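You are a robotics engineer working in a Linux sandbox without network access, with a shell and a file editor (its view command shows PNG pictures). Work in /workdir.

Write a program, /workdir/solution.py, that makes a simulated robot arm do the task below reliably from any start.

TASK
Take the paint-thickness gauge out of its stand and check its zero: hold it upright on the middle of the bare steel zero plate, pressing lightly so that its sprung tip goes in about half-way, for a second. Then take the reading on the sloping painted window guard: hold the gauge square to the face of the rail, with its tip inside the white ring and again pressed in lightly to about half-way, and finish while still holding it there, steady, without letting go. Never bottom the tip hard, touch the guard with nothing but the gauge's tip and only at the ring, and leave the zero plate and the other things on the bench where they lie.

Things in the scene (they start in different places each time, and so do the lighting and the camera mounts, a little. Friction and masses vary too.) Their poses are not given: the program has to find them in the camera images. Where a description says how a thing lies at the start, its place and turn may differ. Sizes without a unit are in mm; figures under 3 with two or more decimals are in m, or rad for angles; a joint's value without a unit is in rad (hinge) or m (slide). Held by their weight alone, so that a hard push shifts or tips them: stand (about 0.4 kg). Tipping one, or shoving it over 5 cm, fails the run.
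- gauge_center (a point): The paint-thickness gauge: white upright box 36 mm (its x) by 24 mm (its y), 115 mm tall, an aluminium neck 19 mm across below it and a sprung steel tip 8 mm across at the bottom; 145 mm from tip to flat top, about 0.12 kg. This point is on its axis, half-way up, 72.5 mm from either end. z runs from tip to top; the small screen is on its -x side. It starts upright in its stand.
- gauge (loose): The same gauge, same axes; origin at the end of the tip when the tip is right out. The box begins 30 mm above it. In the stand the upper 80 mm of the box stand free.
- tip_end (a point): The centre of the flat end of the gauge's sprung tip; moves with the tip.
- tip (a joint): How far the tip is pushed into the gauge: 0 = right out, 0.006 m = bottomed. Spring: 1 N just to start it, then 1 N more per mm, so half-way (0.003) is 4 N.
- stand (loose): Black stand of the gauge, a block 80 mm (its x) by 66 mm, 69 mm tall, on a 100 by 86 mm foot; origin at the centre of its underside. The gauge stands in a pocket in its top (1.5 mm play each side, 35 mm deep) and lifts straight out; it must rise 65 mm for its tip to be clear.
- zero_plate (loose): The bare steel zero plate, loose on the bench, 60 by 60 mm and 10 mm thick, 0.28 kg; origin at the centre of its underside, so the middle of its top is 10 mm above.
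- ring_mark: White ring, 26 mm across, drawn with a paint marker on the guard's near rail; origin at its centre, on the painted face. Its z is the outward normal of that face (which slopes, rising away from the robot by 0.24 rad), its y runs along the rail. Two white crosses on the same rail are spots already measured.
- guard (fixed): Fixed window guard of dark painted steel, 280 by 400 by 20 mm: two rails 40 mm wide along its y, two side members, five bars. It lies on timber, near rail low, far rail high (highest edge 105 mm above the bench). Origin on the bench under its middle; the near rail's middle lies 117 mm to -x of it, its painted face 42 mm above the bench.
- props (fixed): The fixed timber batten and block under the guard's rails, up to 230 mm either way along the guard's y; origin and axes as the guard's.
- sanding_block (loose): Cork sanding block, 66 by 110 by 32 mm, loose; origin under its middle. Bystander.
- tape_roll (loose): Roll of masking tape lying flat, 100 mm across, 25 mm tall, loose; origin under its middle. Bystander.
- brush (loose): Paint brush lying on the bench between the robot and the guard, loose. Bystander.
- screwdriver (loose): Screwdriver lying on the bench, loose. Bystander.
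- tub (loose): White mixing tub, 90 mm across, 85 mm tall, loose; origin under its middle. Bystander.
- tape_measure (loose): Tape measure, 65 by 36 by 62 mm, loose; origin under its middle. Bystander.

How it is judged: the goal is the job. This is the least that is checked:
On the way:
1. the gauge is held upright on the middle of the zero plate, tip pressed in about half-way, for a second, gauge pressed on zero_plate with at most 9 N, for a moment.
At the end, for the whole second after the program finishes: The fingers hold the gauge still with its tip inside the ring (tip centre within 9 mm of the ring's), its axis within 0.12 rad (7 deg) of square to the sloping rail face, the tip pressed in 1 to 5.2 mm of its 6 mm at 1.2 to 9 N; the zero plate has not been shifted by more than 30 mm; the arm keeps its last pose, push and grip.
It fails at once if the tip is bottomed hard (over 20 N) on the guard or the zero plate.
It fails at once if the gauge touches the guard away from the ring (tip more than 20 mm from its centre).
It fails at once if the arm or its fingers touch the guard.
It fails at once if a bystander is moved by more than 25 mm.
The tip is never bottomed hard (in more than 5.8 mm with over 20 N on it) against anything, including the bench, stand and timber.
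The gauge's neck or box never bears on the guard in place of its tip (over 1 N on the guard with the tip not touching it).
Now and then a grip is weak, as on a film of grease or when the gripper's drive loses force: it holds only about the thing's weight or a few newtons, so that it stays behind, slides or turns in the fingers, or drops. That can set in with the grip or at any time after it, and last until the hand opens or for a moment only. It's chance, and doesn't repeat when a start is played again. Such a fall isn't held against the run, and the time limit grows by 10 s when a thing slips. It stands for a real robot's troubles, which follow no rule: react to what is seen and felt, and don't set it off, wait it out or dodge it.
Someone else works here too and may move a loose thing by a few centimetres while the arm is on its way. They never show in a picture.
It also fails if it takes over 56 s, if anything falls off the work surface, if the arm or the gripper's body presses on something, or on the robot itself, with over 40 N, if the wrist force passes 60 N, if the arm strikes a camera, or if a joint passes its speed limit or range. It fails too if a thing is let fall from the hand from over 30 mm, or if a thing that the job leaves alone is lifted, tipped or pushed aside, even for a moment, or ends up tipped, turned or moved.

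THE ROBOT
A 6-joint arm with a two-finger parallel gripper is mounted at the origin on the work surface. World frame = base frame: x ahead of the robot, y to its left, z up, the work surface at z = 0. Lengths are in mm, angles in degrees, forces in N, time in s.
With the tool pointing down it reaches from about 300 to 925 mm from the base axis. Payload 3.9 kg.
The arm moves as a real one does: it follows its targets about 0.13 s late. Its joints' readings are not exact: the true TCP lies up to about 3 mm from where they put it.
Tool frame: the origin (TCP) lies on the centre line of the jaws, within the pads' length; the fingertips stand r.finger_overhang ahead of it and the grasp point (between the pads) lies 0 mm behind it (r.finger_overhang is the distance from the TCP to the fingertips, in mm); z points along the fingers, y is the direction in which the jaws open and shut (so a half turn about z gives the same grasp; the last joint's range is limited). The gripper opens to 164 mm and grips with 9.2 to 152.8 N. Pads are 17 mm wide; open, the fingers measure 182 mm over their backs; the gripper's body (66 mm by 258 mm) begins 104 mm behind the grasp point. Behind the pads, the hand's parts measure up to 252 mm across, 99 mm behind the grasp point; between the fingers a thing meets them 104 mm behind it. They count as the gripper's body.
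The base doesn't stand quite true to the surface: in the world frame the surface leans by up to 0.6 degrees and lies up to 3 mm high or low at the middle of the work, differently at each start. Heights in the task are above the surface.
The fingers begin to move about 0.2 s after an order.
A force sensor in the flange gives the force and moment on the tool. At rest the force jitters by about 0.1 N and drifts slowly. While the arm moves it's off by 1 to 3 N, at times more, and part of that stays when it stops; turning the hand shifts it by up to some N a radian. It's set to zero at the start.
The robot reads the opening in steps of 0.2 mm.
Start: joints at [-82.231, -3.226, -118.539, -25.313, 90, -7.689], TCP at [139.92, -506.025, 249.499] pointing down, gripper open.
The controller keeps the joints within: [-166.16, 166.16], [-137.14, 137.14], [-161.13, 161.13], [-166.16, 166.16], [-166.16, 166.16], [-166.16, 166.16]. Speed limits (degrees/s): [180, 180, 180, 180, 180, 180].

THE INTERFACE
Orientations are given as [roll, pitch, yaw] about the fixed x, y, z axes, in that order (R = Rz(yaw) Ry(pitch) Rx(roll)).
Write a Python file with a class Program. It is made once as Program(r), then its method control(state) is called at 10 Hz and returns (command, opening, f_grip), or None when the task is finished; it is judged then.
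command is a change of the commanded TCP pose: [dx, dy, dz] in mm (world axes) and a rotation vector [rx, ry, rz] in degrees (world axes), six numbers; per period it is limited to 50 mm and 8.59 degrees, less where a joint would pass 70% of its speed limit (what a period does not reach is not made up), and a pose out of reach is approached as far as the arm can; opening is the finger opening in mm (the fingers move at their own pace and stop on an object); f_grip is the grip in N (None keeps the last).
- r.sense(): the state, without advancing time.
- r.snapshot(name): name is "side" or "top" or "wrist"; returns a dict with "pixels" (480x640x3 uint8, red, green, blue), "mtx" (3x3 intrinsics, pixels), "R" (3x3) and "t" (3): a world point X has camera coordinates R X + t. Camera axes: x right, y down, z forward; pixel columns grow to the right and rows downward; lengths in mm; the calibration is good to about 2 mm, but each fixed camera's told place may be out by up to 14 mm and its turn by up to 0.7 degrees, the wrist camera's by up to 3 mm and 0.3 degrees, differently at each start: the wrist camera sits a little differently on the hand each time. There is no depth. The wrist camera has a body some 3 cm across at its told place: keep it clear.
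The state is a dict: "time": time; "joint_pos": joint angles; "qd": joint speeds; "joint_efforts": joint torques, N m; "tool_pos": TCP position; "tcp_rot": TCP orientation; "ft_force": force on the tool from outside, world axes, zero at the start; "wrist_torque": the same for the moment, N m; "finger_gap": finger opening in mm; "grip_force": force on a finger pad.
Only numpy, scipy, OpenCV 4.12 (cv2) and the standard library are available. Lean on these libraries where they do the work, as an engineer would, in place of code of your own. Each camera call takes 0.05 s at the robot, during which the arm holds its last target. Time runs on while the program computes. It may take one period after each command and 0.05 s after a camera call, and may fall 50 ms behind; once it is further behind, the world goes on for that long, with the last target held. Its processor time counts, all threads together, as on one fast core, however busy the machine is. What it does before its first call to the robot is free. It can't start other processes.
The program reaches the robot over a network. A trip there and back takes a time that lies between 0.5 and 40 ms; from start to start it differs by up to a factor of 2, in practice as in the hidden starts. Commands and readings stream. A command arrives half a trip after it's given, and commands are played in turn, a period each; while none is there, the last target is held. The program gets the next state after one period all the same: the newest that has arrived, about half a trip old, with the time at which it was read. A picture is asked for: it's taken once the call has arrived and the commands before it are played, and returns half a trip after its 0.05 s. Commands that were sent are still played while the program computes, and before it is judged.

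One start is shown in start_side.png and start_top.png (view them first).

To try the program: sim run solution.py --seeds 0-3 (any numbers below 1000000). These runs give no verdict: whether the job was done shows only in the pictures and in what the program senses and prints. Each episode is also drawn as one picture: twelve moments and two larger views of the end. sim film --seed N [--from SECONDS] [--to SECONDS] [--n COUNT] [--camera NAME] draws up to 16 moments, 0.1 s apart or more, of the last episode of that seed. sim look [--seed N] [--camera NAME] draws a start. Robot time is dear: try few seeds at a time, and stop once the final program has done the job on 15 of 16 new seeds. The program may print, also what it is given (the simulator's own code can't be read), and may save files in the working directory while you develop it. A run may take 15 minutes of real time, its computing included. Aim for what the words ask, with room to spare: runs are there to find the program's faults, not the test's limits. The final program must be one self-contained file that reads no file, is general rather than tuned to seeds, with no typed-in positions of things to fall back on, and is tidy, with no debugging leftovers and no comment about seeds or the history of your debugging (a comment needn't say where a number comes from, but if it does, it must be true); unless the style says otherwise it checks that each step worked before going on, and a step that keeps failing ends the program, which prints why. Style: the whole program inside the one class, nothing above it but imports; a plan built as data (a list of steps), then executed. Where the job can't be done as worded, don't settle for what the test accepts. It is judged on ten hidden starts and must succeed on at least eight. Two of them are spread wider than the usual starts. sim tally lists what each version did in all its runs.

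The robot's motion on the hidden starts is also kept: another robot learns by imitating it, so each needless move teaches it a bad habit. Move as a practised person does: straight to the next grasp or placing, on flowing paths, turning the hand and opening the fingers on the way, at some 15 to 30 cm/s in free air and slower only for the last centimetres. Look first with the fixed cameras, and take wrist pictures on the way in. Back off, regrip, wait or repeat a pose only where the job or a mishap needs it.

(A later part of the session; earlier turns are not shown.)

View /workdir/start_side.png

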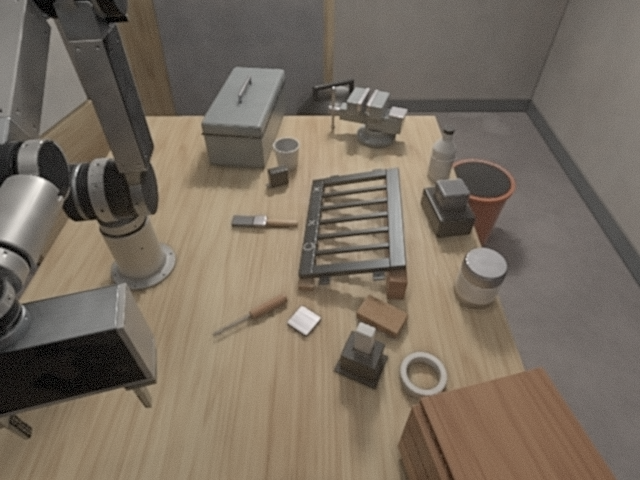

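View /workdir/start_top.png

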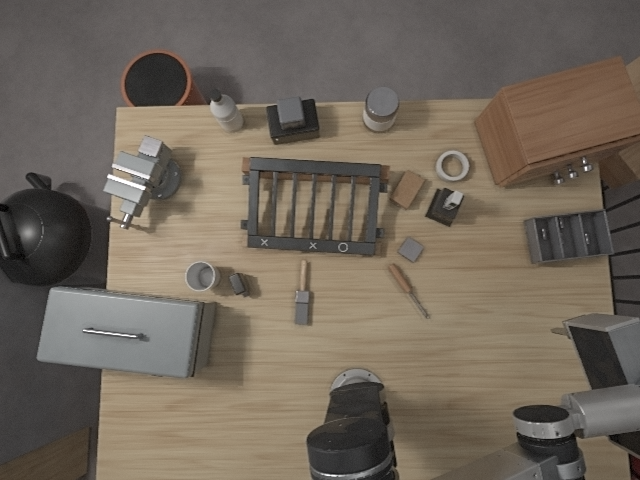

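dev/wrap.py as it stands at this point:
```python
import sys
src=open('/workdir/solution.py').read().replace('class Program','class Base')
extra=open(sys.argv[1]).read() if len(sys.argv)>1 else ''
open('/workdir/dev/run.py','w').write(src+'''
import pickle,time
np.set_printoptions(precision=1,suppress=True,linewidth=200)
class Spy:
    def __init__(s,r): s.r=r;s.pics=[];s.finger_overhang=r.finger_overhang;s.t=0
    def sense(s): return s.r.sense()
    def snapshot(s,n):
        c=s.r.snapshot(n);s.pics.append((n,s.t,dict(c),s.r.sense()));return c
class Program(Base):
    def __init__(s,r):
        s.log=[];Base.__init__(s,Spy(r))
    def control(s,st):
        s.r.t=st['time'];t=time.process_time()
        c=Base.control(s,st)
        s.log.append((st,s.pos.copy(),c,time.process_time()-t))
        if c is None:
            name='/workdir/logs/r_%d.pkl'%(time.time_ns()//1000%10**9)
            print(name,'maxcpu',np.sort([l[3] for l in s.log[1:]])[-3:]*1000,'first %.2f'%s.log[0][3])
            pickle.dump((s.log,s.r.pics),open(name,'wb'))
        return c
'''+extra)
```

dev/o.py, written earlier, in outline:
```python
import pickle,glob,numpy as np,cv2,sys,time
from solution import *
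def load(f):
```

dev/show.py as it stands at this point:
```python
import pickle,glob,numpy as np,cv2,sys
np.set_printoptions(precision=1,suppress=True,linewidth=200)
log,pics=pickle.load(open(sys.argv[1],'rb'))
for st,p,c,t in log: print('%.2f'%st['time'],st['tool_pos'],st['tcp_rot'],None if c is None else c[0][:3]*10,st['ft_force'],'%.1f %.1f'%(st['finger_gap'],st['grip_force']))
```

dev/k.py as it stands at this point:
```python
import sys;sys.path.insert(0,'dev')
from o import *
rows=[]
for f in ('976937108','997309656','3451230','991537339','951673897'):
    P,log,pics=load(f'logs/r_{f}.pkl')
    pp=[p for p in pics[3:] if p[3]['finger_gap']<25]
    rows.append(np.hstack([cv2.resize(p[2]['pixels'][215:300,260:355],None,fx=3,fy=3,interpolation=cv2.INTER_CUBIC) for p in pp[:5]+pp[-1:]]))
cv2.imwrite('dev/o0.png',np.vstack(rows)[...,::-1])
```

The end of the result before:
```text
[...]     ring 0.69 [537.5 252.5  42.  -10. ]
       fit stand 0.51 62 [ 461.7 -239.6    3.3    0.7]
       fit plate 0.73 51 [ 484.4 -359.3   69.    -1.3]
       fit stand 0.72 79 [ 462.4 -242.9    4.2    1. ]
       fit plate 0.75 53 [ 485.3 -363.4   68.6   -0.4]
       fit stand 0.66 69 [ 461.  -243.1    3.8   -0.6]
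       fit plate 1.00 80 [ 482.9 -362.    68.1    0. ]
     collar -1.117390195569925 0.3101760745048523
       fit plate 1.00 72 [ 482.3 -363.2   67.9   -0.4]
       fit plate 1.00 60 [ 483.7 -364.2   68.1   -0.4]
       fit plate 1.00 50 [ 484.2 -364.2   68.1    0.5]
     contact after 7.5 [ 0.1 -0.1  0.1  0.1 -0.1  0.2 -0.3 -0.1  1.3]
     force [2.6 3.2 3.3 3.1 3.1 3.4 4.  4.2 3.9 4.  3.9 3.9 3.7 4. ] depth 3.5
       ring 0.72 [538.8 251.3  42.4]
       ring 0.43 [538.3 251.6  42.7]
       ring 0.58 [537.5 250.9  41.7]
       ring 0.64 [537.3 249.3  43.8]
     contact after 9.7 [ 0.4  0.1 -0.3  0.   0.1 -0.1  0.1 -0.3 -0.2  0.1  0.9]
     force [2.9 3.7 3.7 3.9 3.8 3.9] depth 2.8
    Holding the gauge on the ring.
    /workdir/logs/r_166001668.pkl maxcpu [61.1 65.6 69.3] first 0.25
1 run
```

```bash
cd /workdir; cat >> dev/inj.py <<'E'
class Program(Program):
    def control(s,st):
        c=super().control(st)
        if c is None or MODE[0]!='press': return c
        c=list(c);d=s.__dict__
        if s.held is not None and s.point()[2]<60 and np.linalg.norm(s.point()[:2]-s.poses['ring'][:2])<15: d['on']=1
        if c[1]>30 and 'on' in d: d['off']=1
        if 'on' in d and 'off' not in d: c[1]=float(MODE[1])
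        return tuple(c)
E
python3 dev/wrap.py dev/inj.py; F='drawn\|printed\|np.float\|  stand 0\|  plate 0\|  fit\|  ring 0'; echo press 23.985 > dev/mode;  sim run dev/run.py --seeds 29 | grep -v "$F" | cut -c1-170; echo weak 1.0 26 4 > dev/mode;  sim run dev/run.py --seeds 30 | grep -v "$F" | cut -c1-150
```

```text
seed 29: ran (32.99 s, 0.38 s of it while the program computed)
  peaks (forces smoothed over 0.04 s; joint_speed as a share of its limit): {'wrist_N': 4.18, 'joint_speed': 0.27}
     collar 1.1155725124075673 0.440077006816864
       held 0.11 0.38 [ 1.4 96.2  1.2]
       held 0.29 0.27 [ 0.9 97.8  1.2]
       held 0.39 0.23 [ 0.8 98.5  1.2]
       held 0.41 0.24 [ -1.4 101.8   0. ]
     contact after 5.7 [ 0.1  0.  -0.2 -0.  -0.1  0.1  0.7]
     force [2.6 3.5 3.4 3.2 3.5 3.6 3.5 3.1 3.6 3.6 3.2 3.5 3.7 3.5] depth 3.0
       held 0.37 0.24 [ 0.9 97.8  1.2]
       held 0.39 0.23 [ 0.9 97.8  1.2]
       held 0.35 0.25 [ 0.8 98.5  1.2]
       held 0.27 0.27 [ 0.9 96.2  1. ]
       held 0.22 0.28 [ 1.2 97.   1.2]
       held 0.26 0.21 [ 0.9 96.2  1. ]
       held 0.23 0.21 [ 1.2 97.   1.2]
     contact after 4.1 [-0.7 -0.   0.   0.6  1.3]
     force! [1.9 1.8 1.4 1.5 1.3 1.9 2.2 2.3 2.6 2.6 2.6 2.5 2.6 2.9] depth 5.7
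       held 1.95 0.62 [-15.  115.8  -2.8]
       now held [-15.  115.8  -2.8]
    15.4 s, take_reading: no clean press
       held 0.01 0.18 [-12.8 109.8  -2. ]
     contact after 2.1 [-0.6  0.   0.   1.3]
     force! [2.  2.  2.2 2.1 1.7 2.  1.5 1.9 1.9 1.9 1.8 2.2 1.7] depth 5.7
       held 4.17 0.59 [-0.6 64.8  4.5]
       now held [-0.6 64.8  4.5]
    18.6 s, take_reading: grip is weak
       held -0.29 0.15 [-22.3  99.2  -6. ]
       now held [-22.3  99.2  -6. ]
       held -3.59 0.18 [-15.6  92.8  -3.2]
       now held [-15.6  92.8  -3.2]
       held -2.11 0.05 [20.2 56.  22. ]
       now held [20.2 56.  22. ]
       held 1.90 0.01 [-1.1 58.2  8. ]
       now held [-1.1 58.2  8. ]
       held -4.66 0.02 [-22.4 114.2  -7.5]
       now held [-22.4 114.2  -7.5]
       held 2.21 0.04 [-22.7 146.2  -7.2]
       now held [-22.7 146.2  -7.2]
       held 3.42 0.04 [  9.9 144.8   6.2]
       now held [  9.9 144.8   6.2]
       held 3.74 0.50 [-10.6 144.8  -3. ]
       now held [-10.6 144.8  -3. ]
       held 4.13 0.30 [  3.4 146.2   3.8]
       now held [  3.4 146.2   3.8]
       held 3.38 0.22 [-11.8 122.5  -1.5]
       now held [-11.8 122.5  -1.5]
       held 1.92 0.27 [-18.3 145.   -6.2]
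       now held [-18.3 145.   -6.2]
       held 2.96 0.09 [-12.8 129.8  -2. ]
       now held [-12.8 129.8  -2. ]
     put back at [ 3.8  0.2 25. ] [-0.1 -0.4 -0.1  0.2  0.1  0.2 -0.2 -0.3 -0.2  0.  -0.1  0.2 -0.1  0.5  0.8  0.3  0.6  0.2  1.   0.3  0.6  0.  -0.3  0.3]
    29.3 s, take_gauge: grasp missed
       gauge 0.66
    31.5 s, look_again: the gauge cannot be found
    Giving up on look_again: the gauge cannot be found.
    /workdir/logs/r_223443033.pkl maxcpu [64.4 67.6 95.3] first 0.24
1 run
seed 30: ran (9.17 s, 0.22 s of it while the program computed)
  peaks (forces smoothed over 0.04 s; joint_speed as a share of its limit): {'wrist_N': 3.33, 'joint_speed': 0.23}
     collar 1.1226528264328977 0.4028282165527344
       held 0.18 0.33 [ -3.3 110.2  -0.2]
       held -4.79 0.00 [  6.4 121.5   4.5]
       now held [  6.4 121.5   4.5]
    5.3 s, check_zero: gauge shifted
       held -0.00 0.00 [33.6 94.5 22.2]
       now held [33.6 94.5 22.2]
    5.5 s, check_zero: grip is weak
    5.7 s, put_back: gauge lost
       gauge 0.33
    7.8 s, look_again: the gauge cannot be found
    Giving up on look_again: the gauge cannot be found.
    /workdir/logs/r_238523932.pkl maxcpu [47.2 64.  77.4] first 0.25
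1 run
```

```bash
cd /workdir; cat > dev/k.py <<'E'
import sys;sys.path.insert(0,'dev')
from o import *
P,log,pics=load(sys.argv[1]);pp=pics[int(sys.argv[2]):][:18]
ims=[cv2.putText(cv2.resize(p[2]['pixels'][170:320,235:385],None,fx=2,fy=2,interpolation=cv2.INTER_CUBIC),'%.1f %.1f'%(p[1],p[3]['grip_force']),(5,15),0,.5,(255,0,0)) for p in pp]
ims+=[ims[0]*0]*(18-len(ims))
cv2.imwrite('dev/o0.png',np.vstack([np.hstack(ims[i*6:i*6+6]) for i in range(3)])[...,::-1])
E
python3 dev/k.py logs/r_223443033.pkl 17; ls -t pics | head -2
```

View /workdir/dev/o0.png

```text
film_63_30.png
film_62_29.png
```

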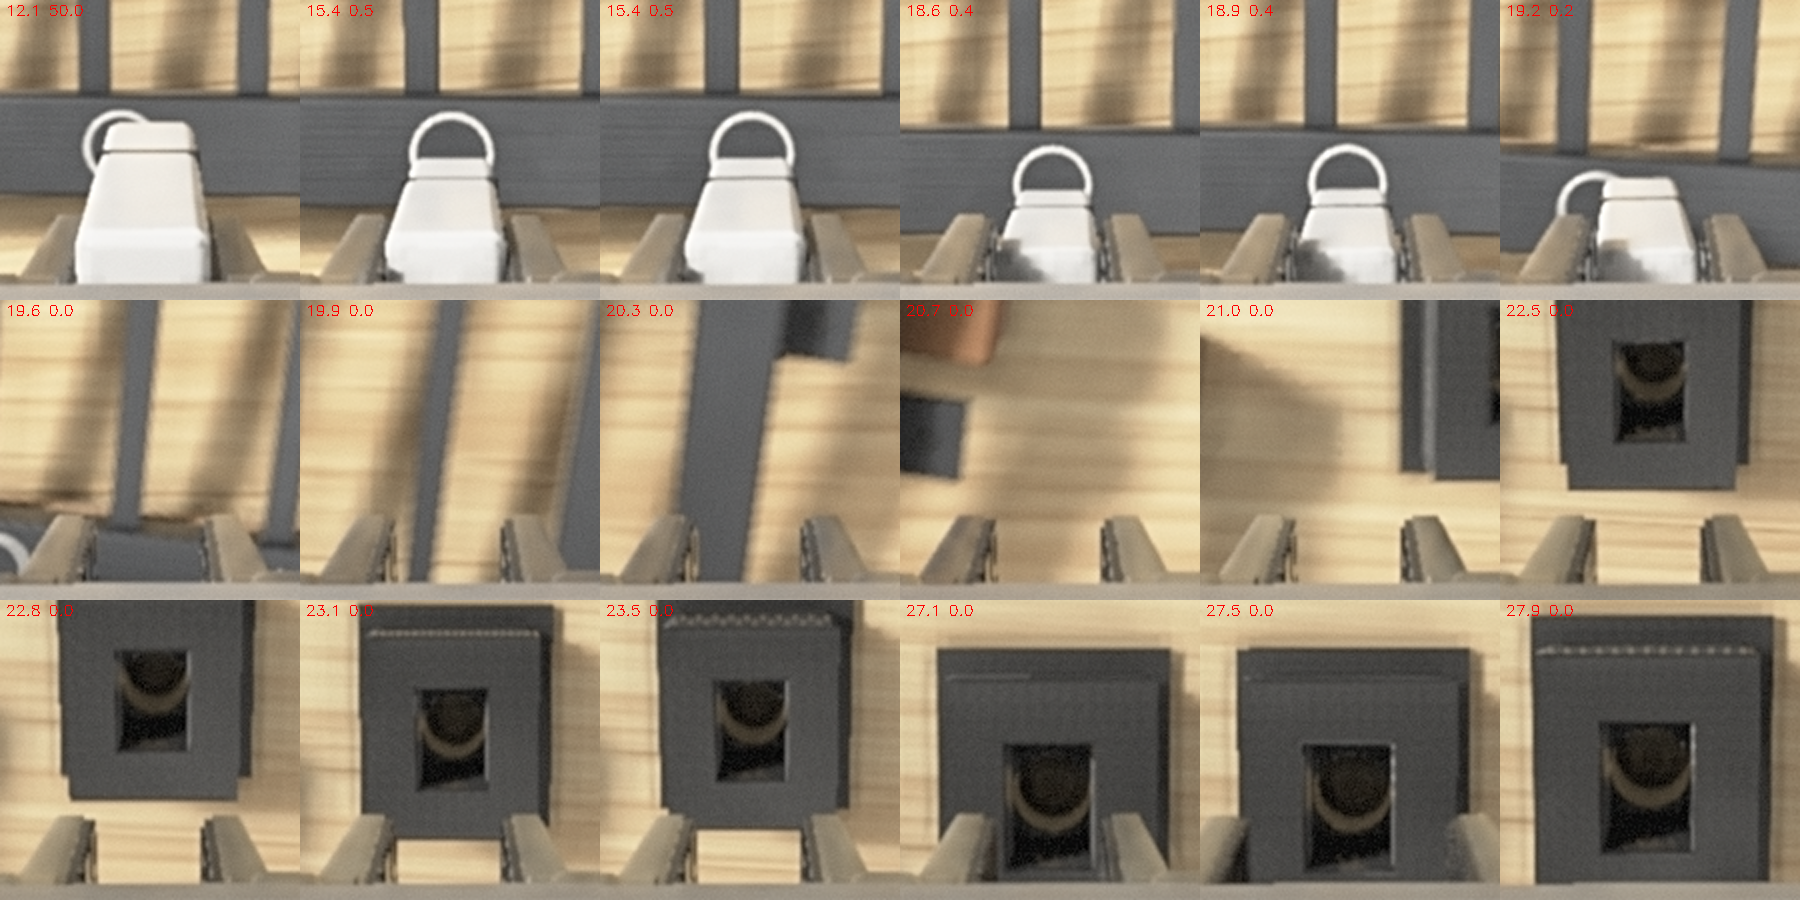

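```bash
cd /workdir; python3 dev/show.py old/r_802529213.pkl | sed -n '70,72p' | cut -c1-130; F='drawn\|printed\|np.float\|  stand 0\|  plate 0\|  fit\|  ring 0'; echo press 23.972 > dev/mode;  sim run dev/run.py --seeds 29 | grep -v "$F" | cut -c1-190 | tail -n +14
```

```text
7.71 [ 484.  -256.3  114.1] [180.   -0.1  -3. ] [0. 0. 0.] [3.7 2.4 3.4] 24.1 2.1
7.81 [ 484.  -256.2  114.1] [180.   -0.1  -3. ] [0. 0. 0.] [3.7 2.2 3.2] 24.1 2.2
7.91 [ 483.9 -256.2  114. ] [180.   -0.1  -3. ] [0. 0. 0.] [3.9 2.1 3.4] 24.1 2.2
       held 0.22 0.28 [ 1.2 97.   1.2]
       held 0.26 0.21 [ 0.9 96.2  1. ]
       held 0.23 0.21 [ 1.2 97.   1.2]
     contact after 15.2 [-0.1  0.6  0.6  0.5 -0.   0.  -0.   0.2 -0.   0.1 -0.3 -0.   0.  -0.1  0.2  0.3]
     force [2.5 3.3 3.6 3.7 3.6 3.6 3.2] depth 3.0
       held 0.67 0.25 [ 0.8 96.2  1. ]
     force! [2.5 3.3 3.6 3.7 3.6 3.6 3.2] depth 3.0
       held 1.25 0.21 [ 0.2 98.   1. ]
    15.9 s, take_reading: no clean press
       held 1.16 0.23 [ 0.1 96.5  0.8]
     contact after 15.7 [-0.  -0.4 -0.4 -0.5  0.1  0.2 -0.3 -0.   0.1  0.2  0.4 -0.1  0.1 -0.1  0.1 -0.3 -0.3]
     force [2.7 2.7 3.  2.9 2.9 3.5 3.5 3.7] depth 3.8
       held 2.02 0.22 [ 1.8 92.2  1.8]
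       now held [ 0. 95.  0.]
     force! [2.7 2.7 3.  2.9 2.9 3.5 3.5 3.7] depth 3.8
       held 0.19 0.21 [ 3.7 91.8  3.2]
    19.7 s, take_reading: grip is weak
       held 0.20 0.21 [ 1.8 92.2  1.8]
       held 0.19 0.21 [ 1.2 94.5  1.8]
       held 0.19 0.26 [ 1.1 95.2  1.8]
       held 0.20 0.29 [ 1.6 92.8  1.8]
       held 0.19 0.30 [ 1.6 92.8  1.8]
       held 0.27 0.24 [ 1.6 92.8  1.8]
       held 0.32 0.23 [ 1.5 95.   2. ]
       held 0.26 0.27 [ 3.4 91.5  3. ]
       held 0.31 0.25 [ 1.6 92.8  1.8]
       held -0.07 0.43 [-2.2 96.  -0.8]
     put back at [0.  0.  9.2] [-1.6 -0.7 -0.4 -1.  -1.1 -1.  -0.6 -1.3 -0.9 -1.1 -0.7 -1.1 -1.2 -0.9 -1.  -0.5 -0.6 -0.6 -0.5  0.3 -0.3 -1.1 -0.6 -0.7]
     collar 0.33412001329858754 0.3909728229045868
       held -0.12 0.38 [ -2.5 102.2  -1.2]
       held 0.16 0.24 [ 1.8 97.8  1.5]
       held 0.02 0.27 [ 1.9 95.5  1.2]
       held -0.03 0.28 [ 2.1 96.2  1.5]
       held 0.02 0.21 [ 2.1 96.2  1.5]
     contact after 15.2 [-0.4  0.3  0.5  0.3  0.  -0.2 -0.4 -0.4 -0.1  0.3 -0.   0.5  0.1 -0.6 -0.   0.   0.3]
     force [2.9 3.5 3.7 3.8 4.1 3.7] depth 3.0
       held 0.35 0.22 [ 1.9 96.8  1.5]
    Holding the gauge on the ring.
    /workdir/logs/r_302515134.pkl maxcpu [61.  65.3 70.1] first 0.22
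1 run
```

```bash
cd /workdir; cp solution.py dev/v2.py; sed -i '/#D$/d' solution.py; cat -n solution.py
```

```text
     1	from collections import Counter
     2	
     3	import cv2
     4	import numpy as np
     5	from scipy.optimize import least_squares
     6	from scipy.spatial.transform import Rotation
     7	
     8	
     9	class Program:
    10	    """Takes the gauge from its stand, zeroes it on the plate and holds it on the ring.
    11	
    12	    Units are mm, degrees, N and s. A pose on the bench is [x, y, z, yaw]. Each step of the plan is a generator
    13	    that yields one command per period and returns None, or the name of the trouble that stopped it.
    14	    """
    15	
    16	    DT = 0.1
    17	    PICTURE_AGE = 0.006
    18	    UP = np.array([0.0, 0.0, 1.0])
    19	
    20	    GAUGE_WIDTH = 24.0
    21	    COLLAR = 74.0                       # height above the tip at which the dark collar's upper edge shows
    22	    STAND_TOP, SEAT = 69.0, 4.0         # SEAT: height of the tip while the gauge is in its stand
    23	    PLATE_TOP = 10.0
    24	    RAIL_TOP, RAIL_SLOPE = 42.0, 0.24
    25	    PRELOAD, HALF_WAY = 1.0, 4.0        # tip forces; the spring adds 1 N per mm
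    26	
    27	    GIVE = 0.5                          # how far the arm stops short of its target in a press
    28	    GRASP = 100.0                       # from the tip up to the grasp point
    29	    OPEN = 84.0
    30	    LIGHT_GRIP, GRIP, FIRM_GRIP = 10.0, 50.0, 150.0
    31	    SPEED, CLIMB, CREEP, ACCEL = 280.0, 200.0, 10.0, 600.0
    32	    LEAVE = (20.0, 80.0)                # tip heights between which a carry gathers sideways speed
    33	    TRIES = 4
    34	
    35	    def __init__(self, r):
    36	        cv2.setNumThreads(1)
    37	        self.r = r
    38	        self.state = r.sense()
    39	        self.pos = np.array(self.state["tool_pos"], float)
    40	        self.rot = Rotation.from_euler("xyz", self.state["tcp_rot"], degrees=True)
    41	        self.vel, self.spin = np.zeros(3), np.zeros(3)
    42	        self.opening, self.grip = self.state["finger_gap"], self.GRIP
    43	        self.held = None                # the gauge in the hand: tip x, tip z and tilt in the tool frame
    44	        self.level = 0.0                # height of the bench at the stand
    45	        self.rays = {"stand": [], "ring": []}
    46	        self.poses = {}
    47	        self.settled = set()            # things whose place needs no confirming from close by
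    48	        self.failures = Counter()
    49	
    50	        self.plan = [
    51	            ("survey",),
    52	            ("take_gauge",),
    53	            ("check_zero",),
    54	            ("take_reading",),
    55	        ]
    56	        self.remedies = {
    57	            "stand not seen": [("look_again", "stand")],
    58	            "plate not seen": [("look_again", "plate")],
    59	            "ring not seen": [("look_again", "ring")],
    60	            "grasp missed": [("let_go",), ("look_again", "stand")],
    61	            "gauge slips in the stand": [("put_back",)],
    62	            "gauge shifted": [],
    63	            "grip is weak": [("put_back",), ("take_gauge",)],
    64	            "gauge lost": [("let_go",), ("look_again", "stand"), ("take_gauge",)],
    65	            "no clean press": [],
    66	            "pocket missed": [],
    67	        }
    68	        self.job = self.execute()
    69	
    70	    def control(self, state):
    71	        moved = np.subtract(state["tool_pos"], self.state["tool_pos"])
    72	        self.motion = moved / max(state["time"] - self.state["time"], self.DT)
    73	        self.state = state
    74	        command = next(self.job, None)
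    75	        return None if command is None else (command, self.opening, self.grip)
    76	
    77	    def execute(self):
    78	        """Runs the plan; a step that meets trouble is tried again after the remedy for it."""
    79	        todo = list(self.plan)
    80	        while todo:
    81	            name, *args = todo[0]
    82	            trouble = yield from getattr(self, name)(*args)
    83	            if trouble is None:
    84	                todo.pop(0)
    85	                continue
    86	            self.failures[name] += 1
    87	            print(f"{self.state['time']:.1f} s, {name}: {trouble}")
    88	            if trouble not in self.remedies or self.failures[name] >= self.TRIES:
    89	                print(f"Giving up on {name}: {trouble}.")
    90	                yield from self.brake()
    91	                return
    92	            if name == "put_back" and trouble == "gauge lost":
    93	                todo.pop(0)
    94	            todo[:0] = [step for step in self.remedies[trouble] if step != todo[0]]
    95	        print("Holding the gauge on the ring.")
    96	
    97	    # ---------------------------------------------------------------- steps
    98	
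    99	    def survey(self):
   100	        """Finds the stand, the plate and the ring with the fixed cameras."""
   101	        top, side = (self.develop(self.r.snapshot(name)) for name in ("top", "side"))
   102	        self.calibrate_wrist()
   103	        found = {"stand": self.search(top, side, "stand"), "plate": self.search(top, side, "plate"),
   104	                 "ring": self.search_ring(top)}
   105	        for kind, (score, pose) in found.items():
   106	            if score < 0.2:
   107	                return f"no {kind} on the bench"
   108	            self.poses[kind] = pose
   109	        yield from ()
   110	
   111	    def take_gauge(self):
   112	        """Grips the gauge across its narrow way and draws it out of the stand."""
   113	        def goal():
   114	            stand = self.poses["stand"]
   115	            return stand[:3] + self.UP * (self.SEAT + self.GRASP), self.down(stand[3])
   116	
   117	        self.opening, self.grip = self.OPEN, self.GRIP
   118	        funnel = [(1.5, 0), (8, 45), (25, 72), (60, 100), (350, 145)]
   119	        trouble = yield from self.travel(goal, funnel, "stand", looks=(220, 95, 40), close=True)
   120	        if trouble:
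   121	            return trouble
   122	        for _ in range(10):
   123	            if self.state["grip_force"] > 0.6 * self.GRIP:
   124	                break
   125	            yield self.halt()
   126	        if abs(self.state["finger_gap"] - self.GAUGE_WIDTH) > 2:
   127	            return "grasp missed"
   128	        self.held, self.mishaps, self.margin = np.array([0.0, self.GRASP, 0.0]), 0, 0.0
   129	        self.gripped_row, contrast = self.collar(self.develop_wrist(self.wrist()), self.collar_model(self.held), 9)
   130	        if contrast < 0.08:
   131	            return "grasp missed"
   132	        self.collar_row = self.gripped_row
   133	        self.pocket = self.point(), self.frame()
   134	
   135	        checked = False
   136	        while self.point()[2] < self.level + self.STAND_TOP:
   137	            cam = None
   138	            if not checked and self.point()[2] > self.level + self.SEAT + 25:
   139	                cam, checked = self.wrist(), True
   140	            self.vel = self.UP * min(self.vel[2] + self.DT * (200 + 4 * self.vel[2]), 160)
   141	            yield self.advance()
   142	            if self.lost() or self.slack() or (cam is not None and self.shifted(self.develop_wrist(cam))):
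   143	                return "gauge slips in the stand"
   144	
   145	    def check_zero(self):
   146	        """Presses the upright gauge on the middle of the plate for a good second."""
   147	        def goal():
   148	            spot = self.poses["plate"][:3] + self.UP * (self.PLATE_TOP + 8 + self.margin)
   149	            return spot, self.down(self.poses["ring"][3])
   150	
   151	        funnel = [(1.5, 0), (8, 15), (25, 25), (50, 80)]
   152	        trouble = yield from self.travel(goal, funnel, "plate", looks=(130, 70, 30), leave=self.LEAVE, creep=True)
   153	        return trouble or (yield from self.press(self.UP, reach=14, hold=1.3))
   154	
   155	    def take_reading(self):
   156	        """Presses the gauge on the ring, square to the rail."""
   157	        axes = self.rail_axes(self.poses["ring"][3])
   158	        normal, square = axes[:, 2], Rotation.from_matrix(axes * [1, -1, -1])
   159	
   160	        def goal():
   161	            return self.poses["ring"][:3] + normal * (12 + self.margin), square
   162	
   163	        funnel = [(1.5, 0), (8, 15), (25, 25), (50, 62)]
   164	        trouble = yield from self.travel(goal, funnel, "ring", looks=(260, 150, 80, 42), leave=self.LEAVE,
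   165	                                         creep=True, axis=normal)
   166	        return trouble or (yield from self.press(normal, reach=22, hold=0.6))
   167	
   168	    def look_again(self, kind):
   169	        """Rises to a clear view of a thing that was not where it was expected and searches more widely."""
   170	        pose = self.poses[kind]
   171	        rot = self.down(pose[3]) if kind == "stand" else self.frame()
   172	        height = 290 - (0 if self.held is None else self.held[1])
   173	        spot = np.r_[pose[:2], height] + rot.apply([-45, -40, 0])
   174	        trouble = yield from self.travel(lambda: (spot, rot), [(0, 0)], leave=(height - 130, height - 90))
   175	        if trouble:
   176	            return trouble
   177	        for _ in range(2):
   178	            yield self.halt()
   179	        if not self.track(self.develop_wrist(self.wrist()), kind, wide=True):
   180	            return f"the {kind if kind != 'stand' else 'gauge'} cannot be found"
   181	        self.settled.add(kind)
   182	
   183	    def let_go(self):
   184	        """Stops and opens the hand."""
   185	        yield from self.brake()
   186	        self.held, self.opening = None, self.OPEN
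   187	        for _ in range(10):
   188	            if self.state["finger_gap"] > self.GAUGE_WIDTH + 20:
   189	                break
   190	            yield self.halt()
   191	
   192	    def put_back(self):
   193	        """Returns a slipping gauge to its pocket and lets go, so that it can be gripped afresh."""
   194	        mouth, rot = self.pocket
   195	        nudge = (0, 2, -2, 4)[self.failures["put_back"]]
   196	        mouth = mouth + rot.apply([nudge, 0, 0])
   197	        if np.linalg.norm((mouth - self.point())[:2]) > 12:
   198	            above = mouth + self.UP * 90
   199	            trouble = yield from self.travel(lambda: (above, rot), [(8, 0), (50, 30)], leave=self.LEAVE, careful=True)
   200	            if trouble:
   201	                return trouble
   202	        yield from self.brake()
   203	        for _ in range(2):
   204	            yield self.halt()
   205	        if self.lost():
   206	            return "gauge lost"
   207	        self.shifted(self.develop_wrist(self.wrist()))
   208	        height = self.point()[2] - mouth[2]
   209	        if height > 38:
   210	            above = mouth + self.UP * 45
   211	            yield from self.travel(lambda: (above, rot), [(1, 0), (4, max(height - 45, 0))], careful=True)
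   212	        self.grip = self.LIGHT_GRIP         # should the box land on the rim, it slides instead of jamming
   213	        loads = []
   214	        while self.point()[2] > mouth[2] + 10:
   215	            loads.append(self.state["ft_force"][2])
   216	            if len(loads) > 4 and loads[-1] - np.median(loads[2:]) > 2.5:
   217	                break
   218	            self.vel = -self.UP * (self.CREEP if self.point()[2] > mouth[2] + 28 else 3 * self.CREEP)
   219	            yield self.advance()
   220	        for _ in range(2):
   221	            yield self.halt()
   222	        self.shifted(self.develop_wrist(self.wrist()))
   223	        if self.point()[2] > mouth[2] + 26:
   224	            self.grip = self.FIRM_GRIP
   225	            yield from self.back_off(self.UP, 10)
   226	            return "pocket missed"
   227	        yield from self.let_go()
   228	
   229	    # ---------------------------------------------------------------- touch
   230	
   231	    def lost(self):
   232	        """Whether the fingers have shut where the gauge should be."""
   233	        return self.held is not None and self.state["finger_gap"] < self.GAUGE_WIDTH - 4
   234	
   235	    def slack(self):
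   236	        """Whether the gripper's drive has lost its force."""
   237	        return self.held is not None and self.state["grip_force"] < 0.4 * self.GRIP
   238	
   239	    def mishap(self, trouble):
   240	        """The first slip in a grip is met by squeezing harder, the second by gripping afresh."""
   241	        self.grip = self.FIRM_GRIP
   242	        self.mishaps += 1
   243	        if self.lost():
   244	            return "gauge lost"
   245	        return trouble if self.mishaps < 2 else "grip is weak"
   246	
   247	    def press(self, normal, reach, hold):
   248	        """Creeps on until the tip meets the surface, presses it half-way in and holds it there."""
   249	        def load():
   250	            return float(np.dot(self.state["ft_force"], normal))
   251	
   252	        def depth():
   253	            return -float(np.dot(self.state["tool_pos"], normal))
   254	
   255	        start, last, free = -self.pos @ normal, -np.inf, []
   256	        self.vel, self.spin = -normal * self.CREEP, np.zeros(3)
   257	        while len(free) < 3 or load() - np.median(free[-6:]) < self.PRELOAD + 0.5:
   258	            if depth() - last < 2 * self.CREEP * self.DT:       # the reading is off while the arm brakes
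   259	                free.append(load())
   260	            last = depth()
   261	            if self.lost():
   262	                return "gauge lost"
   263	            if last - start > reach + 2 * self.margin:
   264	                yield from self.back_off(normal, reach + 2 * self.margin)
   265	                self.shifted(self.develop_wrist(self.wrist()))
   266	                return self.mishap("no clean press")
   267	            yield self.advance()
   268	        baseline = free[-7:-1]
   269	        zero = np.median(baseline)
   270	        contact = depth() - (load() - zero - self.PRELOAD)
   271	        if np.ptp(baseline) < 1.6:
   272	            push = contact + self.HALF_WAY - self.PRELOAD + self.GIVE + self.pos @ normal
   273	            forces, steady = [], 0
   274	            while depth() - contact < 5.5 and len(forces) < 40 and not self.lost():
   275	                self.vel = -normal * push / self.DT
   276	                yield self.advance()
   277	                forces.append(load() - zero)
   278	                short = self.HALF_WAY - np.mean(forces[-2:])
   279	                push = 0.8 * np.clip(short, -2, 2) if len(forces) % 6 == 5 and abs(short) > 0.7 else 0.0
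   280	                steady = steady + 1 if abs(short) < 1.2 else 0
   281	                if steady * self.DT >= hold and abs(short) < 0.9:
   282	                    self.vel = np.zeros(3)
   283	                    if not self.shifted(self.develop_wrist(self.wrist())) and not self.slack():
   284	                        return None
< truncated lines 285-536 >
...scores / (visible * weights.sum()))
   537	            if score > best[0]:
   538	                best = score, np.r_[guess[:2] + (np.array(cell) - n) * step, guess[2], yaw]
   539	        return best
   540	
   541	    def search(self, top, side, kind):
   542	        step, half = 5.0, 165
   543	        centre = self.UP * (10 if kind == "plate" else 35)
   544	        blob = self.view(top, "dark", centre, half, step)
   545	        if kind == "plate":
   546	            blob = self.view(top, "grey", centre, half, step) * (1 - 0.8 * blob)
   547	        inner, gap, outer = (28, 48, 62) if kind == "plate" else (48, 80, 100)
   548	        radius = np.hypot(*np.mgrid[-20:21, -20:21]) * step
   549	        disc, rim = radius < inner, (radius > gap) & (radius < outer)
   550	        scores = cv2.filter2D(blob, -1, (disc / disc.sum() - rim / rim.sum()).astype(np.float32))
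   551	        y, x = np.mgrid[-half:half + 1, -half:half + 1] * step
   552	        scores[(np.hypot(x, y) < 300) | (np.hypot(x, y) > half * step) | (x < 150)] = -1
   553	        yaws = range(0, 90, 15) if kind == "plate" else range(-90, 90, 15)
   554	        found = []
   555	        for _ in range(4):
   556	            i, j = cv2.minMaxLoc(scores)[3]
   557	            cv2.circle(scores, (i, j), 14, -1.0, -1)
   558	            score, pose = self.match(top, kind, np.array([x[j, i], y[j, i], 0, 0]), 24, yaws, 3.0)
   559	            second, _ = self.match(side, kind, pose, 42, [pose[3]], 3.0)
   560	            found.append((0.7 * score + 0.3 * second, pose))
   561	        return max(found, key=lambda f: f[0])
   562	
   563	    def ring_scores(self, cam, centre, reach, step, axes, flank):
   564	        half, n = int((14 + flank) / step), int(reach / step)
   565	        lum, seen = (self.view(cam, k, centre, half + n, step, axes) for k in ("lum", "seen"))
   566	        votes, voters = 0.0, 0.0
   567	        for angle in np.linspace(0, 2 * np.pi, 24, endpoint=False):
   568	            def at(image, radius):
   569	                corner = half + n + radius / step * np.array([np.cos(angle), np.sin(angle)])
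   570	                return cv2.getRectSubPix(image, (2 * n + 1,) * 2, tuple(corner))
   571	            ridge = at(lum, 13) - np.maximum(at(lum, 13 - flank), at(lum, 13 + flank))
   572	            visible = at(seen, 13)
   573	            votes = votes + visible * ridge / (abs(ridge) + 0.1)
   574	            voters = voters + visible
   575	        return cv2.GaussianBlur(votes / np.maximum(voters, 12), (0, 0), 0.7 / step)
   576	
   577	    def search_ring(self, top):
   578	        """The ring-like mark that lies on a long grey rail, with the yaw of that rail."""
   579	        centre, reach, step = np.array([450.0, 0, self.RAIL_TOP]), 600, 2.5
   580	        scores = self.ring_scores(top, centre, reach, step, np.eye(3), 5.5)
   581	        across, along = np.meshgrid(np.arange(-44, 45, 2.0), np.arange(-240, 241, 8.0))
   582	        strip = np.stack([across, along, np.zeros_like(along)], -1)
   583	        found = []
   584	        for _ in range(3):
   585	            _, score, _, cell = cv2.minMaxLoc(scores)
   586	            cv2.circle(scores, cell, 12, -1.0, -1)
   587	            spot = centre + np.r_[np.array(cell) * step - reach, 0]
   588	
   589	            def rail(yaw):
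   590	                grey = self.sample(top["grey"], self.project(top, spot + strip @ self.rail_axes(yaw).T)).mean(0)
   591	                return np.sum(np.diff(grey) ** 2), grey[15:30].min() - grey[:8].min()
   592	            yaw = max(range(-45, 46), key=lambda a: rail(a)[0])
   593	            found.append((score * np.clip(rail(yaw)[1] / 0.4, 0, 1), np.r_[spot, yaw]))
   594	        return max(found, key=lambda f: f[0])
   595	
   596	    def outline(self, cam, kind, pose):
   597	        if kind == "plate":
   598	            solids = [(self.box(60, 60, 10, 10)[:4], 1)]
   599	        else:
   600	            solids = [(self.box(35.5, 24, 69, 148.5), -1), (self.box(80, 66, 6, 69), 1), (self.box(100, 86, 0, 6), 1)]
   601	        corners = [self.project(cam, self.place(s[0], pose)).astype(np.float32) for s in solids]
   602	        hulls = [cv2.convexHull(c) for c in corners]
   603	        edges = []
   604	        for k, (solid, sign) in enumerate(solids):
   605	            order = cv2.convexHull(corners[k], returnPoints=False).ravel()
   606	            for a, b in zip(order, np.roll(order, 1)):
   607	                along = corners[k][b] - corners[k][a]
   608	                length = np.linalg.norm(along)
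   609	                out = np.array([along[1], -along[0]]) / length
   610	                out *= np.sign(out @ (corners[k][a] - corners[k].mean(0)))
   611	                for s in np.arange(4, length - 3, 4.0) / length:
   612	                    u = corners[k][a] + s * along
   613	                    inside = [cv2.pointPolygonTest(h, (float(u[0]), float(u[1])), True) for h in hulls[:k] + hulls[k + 1:]]
   614	                    if (max(inside) > 3 if sign < 0 else max(inside, default=-9) < -3):
   615	                        edges.append(np.r_[solid[a] + s * (solid[b] - solid[a]), out * sign])
   616	        edges = np.array(edges)
   617	        return edges[:, :3], edges[:, 3:]
   618	
   619	    def refine(self, cam, kind, pose):
   620	        """Fits the outline to the picture's edges; returns the pose, or None if too little of it fits."""
   621	        points, normals = self.outline(cam, kind, pose)
   622	        image = cam["lum" if kind == "stand" else "warm"]
   623	
   624	        def pixels(p):                  # p: x, y, yaw and the pixels by which blur makes bright things grow
   625	            return self.project(cam, self.place(points, [p[0], p[1], pose[2], p[2]])) - p[3] * normals
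   626	
   627	        params = np.r_[pose[:2], pose[3], 0]
   628	        for reach in (8, 5, 3):
   629	            scan = pixels(params)[:, None] + np.arange(-reach - 1, reach + 1.01, 0.25)[:, None] * normals[:, None]
   630	            profile = self.sample(image, scan)
   631	            slope = profile[:, 8:] - profile[:, :-8]
   632	            visible = self.sample(cam["seen"], scan).min(1) > 0.9
   633	            good = visible & (slope.max(1) > 0.06)
   634	            if good.sum() < 15:
   635	                return None
   636	            edge = scan[np.arange(len(scan)), slope.argmax(1) + 4]
   637	            fit = least_squares(lambda p: np.r_[np.sum((pixels(p) - edge) * normals, 1)[good], p[3]],
   638	                                params, loss="cauchy", f_scale=0.7, max_nfev=8)
   639	            params = fit.x
   640	        hits = np.sum(abs(fit.fun[:-1]) < 1.5)
   641	        if hits < 25 or hits < (0.45 if kind == "stand" else 0.75) * visible.sum():
   642	            return None
   643	        return np.r_[params[:2], pose[2], params[2]]
   644	
   645	    def gauge_in_stand(self, cam, pose):
   646	        """Whether something far brighter than the stand's top rises out of its pocket."""
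   647	        def brightness(points):
   648	            pixels = self.project(cam, self.place(points, pose))[None]
   649	            seen = self.sample(cam["seen"], pixels) > 0.9
   650	            return np.median(self.sample(cam["lum"], pixels)[seen]) if seen.any() else np.nan
   651	        gauge = np.vstack([self.box(26, 14, z, z + 10) for z in (80, 100, 135)])
   652	        return brightness(gauge) > 1.3 * brightness(self.box(70, 56, 69, 69))
   653	
   654	    def triangulate(self, kind, cam, spot, height):
   655	        """Adds the line of sight to `spot` to the earlier ones; `height` is a weak prior for their crossing."""
   656	        eye = -cam["R"].T @ cam["t"]
   657	        ray = (spot - eye) / np.linalg.norm(spot - eye)
   658	        self.rays[kind].append((np.eye(3) - np.outer(ray, ray), eye))
   659	        rows = [p for p, _ in self.rays[kind]] + [0.15 * self.UP]
   660	        values = [p @ e for p, e in self.rays[kind]] + [0.15 * height]
   661	        return np.linalg.lstsq(np.vstack(rows), np.hstack(values), rcond=None)[0]
   662	
   663	    def track(self, cam, kind, wide=False):
   664	        """Updates a thing's pose from a wrist picture and tells whether it was seen."""
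   665	        pose = self.poses[kind]
   666	        if kind == "ring":
   667	            axes, reach = self.rail_axes(pose[3]), 10 if self.rays[kind] else 45
   668	            _, score, _, cell = cv2.minMaxLoc(self.ring_scores(cam, pose[:3], reach, 0.5, axes, 3.0))
   669	            spot = pose[:3] + axes[:, :2] @ (np.array(cell) * 0.5 - reach)
   670	            if score > 0.35:
   671	                pose[:3] = self.triangulate(kind, cam, spot, self.RAIL_TOP + self.level)
   672	                self.settled.add(kind)
   673	            return score > 0.35
   674	        pose = np.r_[pose[:2], self.level, pose[3]]
   675	        yaws = pose[3] + np.arange(-20, 21, 10)
   676	        if wide:
   677	            yaws = np.arange(-90, 90, 10)
   678	        elif kind == "stand" and not self.rays[kind]:       # from afar it looks much the same a quarter turn on
   679	            yaws = np.r_[yaws, yaws[1:-1] - np.copysign(90, pose[3])]
   680	        score, rough = self.match(cam, kind, pose, 120 if wide else 70, yaws, 2.5)
   681	        fine = self.refine(cam, kind, rough) if score > 0.3 else None
   682	        if fine is None or (wide and kind == "stand" and not self.gauge_in_stand(cam, fine)):
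   683	            return False
   684	        height = self.STAND_TOP if kind == "stand" else self.PLATE_TOP
   685	        eye, spot = -cam["R"].T @ cam["t"], fine[:3] + self.UP * height
   686	
   687	        def on_bench():
   688	            return eye + (spot - eye) * (self.level + height - eye[2]) / (spot[2] - eye[2]) - self.UP * height
   689	        if kind == "stand":
   690	            if np.linalg.norm(on_bench() - pose[:3]) > 5:
   691	                self.rays[kind].clear()
   692	            self.level = np.clip(self.triangulate(kind, cam, spot, self.level + height)[2] - height, -7, 7)
   693	        self.poses[kind] = np.r_[on_bench(), fine[3]]
   694	        return True
   695	
   696	    # ---------------------------------------------------------------- the gauge in the hand
   697	
   698	    def collar_model(self, held):
   699	        """The picture row of the collar for a given pose of the gauge in the fingers."""
   700	        return self.project(self.mount, self.in_hand(held, 18, 0, self.COLLAR))[..., 1]
   701	
   702	    def collar(self, cam, near, reach):
   703	        """The row at which the dark collar gives way to the gauge's light face, and the contrast there."""
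   704	        columns = self.project(self.mount, [18, 0, 30])[0] + np.arange(-14, 15)
   705	        rows = near + np.arange(-reach - 2, reach + 2.01, 0.1)
   706	        profile = np.log(self.sample(cam["lum"], np.stack(np.meshgrid(columns, rows), -1)).mean(1) + 0.01)
   707	        rows, slope = rows[10:-10], profile[20:] - profile[:-20]
   708	        last = rows[slope >= slope.max() - 0.55 * abs(slope.max())][-1]     # edges in the pocket lie beyond it
   709	        slope = np.where(abs(rows - last + 1) < 2.5, slope, 0)
   710	        return float(np.average(rows, weights=np.maximum(slope - 0.6 * slope.max(), 1e-9))), float(slope.max())
   711	
   712	    def fit_held(self, cam):
   713	        """The gauge's pose in the fingers, from its outline and its collar."""
   714	        left, bottom_row = 240, 320
   715	        patch = np.log(cv2.GaussianBlur(cam["pixels"][:bottom_row, left:left + 140].astype(np.float32), (0, 0), 0.7) + 20)
   716	        gx, gy = (np.linalg.norm(cv2.Sobel(patch, -1, *d), axis=2) / 8 for d in ((1, 0), (0, 1)))
   717	        centre = int(self.project(self.mount, [18, 0, 35])[0]) - left
   718	        middle = slice(centre - 13, centre + 14)
   719	        lum = patch[:, middle].mean(2)
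   720	        line = np.median(np.minimum(np.roll(lum, 3, 0), np.roll(lum, -3, 0)) - lum, 1).clip(0)
   721	        edge = np.median(gy[:, middle], 1)
   722	        line, edge, side = line / (line + 0.15), edge / (edge + 0.04), gx / (gx + 0.08) - 0.3
   723	        line[300:], edge[298:], side[303:] = 0, 0.25, 0         # rows that the gripper's body covers
   724	
   725	        def rate(held):
   726	            def ends(x, z):
   727	                return [self.project(self.mount, self.in_hand(held, x, y, z)) for y in (-11.9, 11.9)]
   728	
   729	            def row(pair):
   730	                return (pair[0][..., 1] + pair[1][..., 1]) / 2
   731	
   732	            def read(profile, pair):
   733	                return np.interp(row(pair), np.arange(bottom_row), profile)
   734	
   735	            foot, top, back = ends(17.5, 30), ends(17.5, 145), ends(0, 145)
   736	            facing = np.clip((row(top) - row(foot)) / 20, 0, 1)
   737	            total = facing * (60 * read(line, ends(18, 68.5)) + 25 * read(edge, foot)) + 25 * read(edge, top)
   738	            for a, b in ((foot, top), (top, back)):
   739	                length = np.maximum(row(b) - row(a), 0)
   740	                for s in np.linspace(0.05, 0.95, 8):
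   741	                    total += sum(self.sample(side, p + s * (q - p) - [left, 0]) for p, q in zip(a, b)) * length / 8
   742	            return total
   743	
   744	        best = np.array([0, self.GRASP, 0])
   745	        for spans in (((12, 0.6), (48, 4), (24, 1.5)), ((1.5, 0.15), (6, 0.75), (2, 0.25))):
   746	            grid = np.meshgrid(*[b + np.arange(-r, r + 0.01, s) for b, (r, s) in zip(best, spans)])
   747	            x, z, tilt = (g.reshape(len(g), -1) for g in grid)
   748	            held = (x + z * np.tan(np.radians(tilt)), z, tilt)
   749	            k = np.argmax(rate(held) - 10 * ((x / 10) ** 2 + (tilt / 20) ** 2))
   750	            best = np.array([x.flat[k], z.flat[k], tilt.flat[k]])
   751	        return np.array([h.flat[k] for h in held])
   752	
   753	    def shifted(self, cam):
   754	        """Whether the gauge has moved in the fingers; if so, notes its new pose."""
   755	        row, contrast = self.collar(cam, self.collar_row, 4)
   756	        fitted = self.fit_held(cam)
   757	        if contrast > 0.08 and abs(row - self.collar_row) < 1.8 and fitted[1] < self.held[1] + 25:
   758	            return False
   759	        self.held, self.margin = fitted, 8.0
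   760	        self.collar_row, _ = self.collar(cam, self.collar_model(fitted), 4)
   761	        # A slide straight along the fingers shows more exactly in the collar's row than in the outline.
   762	        lengths = self.GRASP + np.arange(-55, 55, 0.25)
   763	        moves = self.collar_model((0, lengths, 0)) - self.collar_model((0, self.GRASP, 0))
   764	        length = lengths[np.argmin(abs(self.gripped_row + moves - self.collar_row))]
   765	        if abs(fitted[2]) < 3 and abs(length - fitted[1]) < 12:
   766	            self.held = np.array([0, length, 0])
   767	        return True
```

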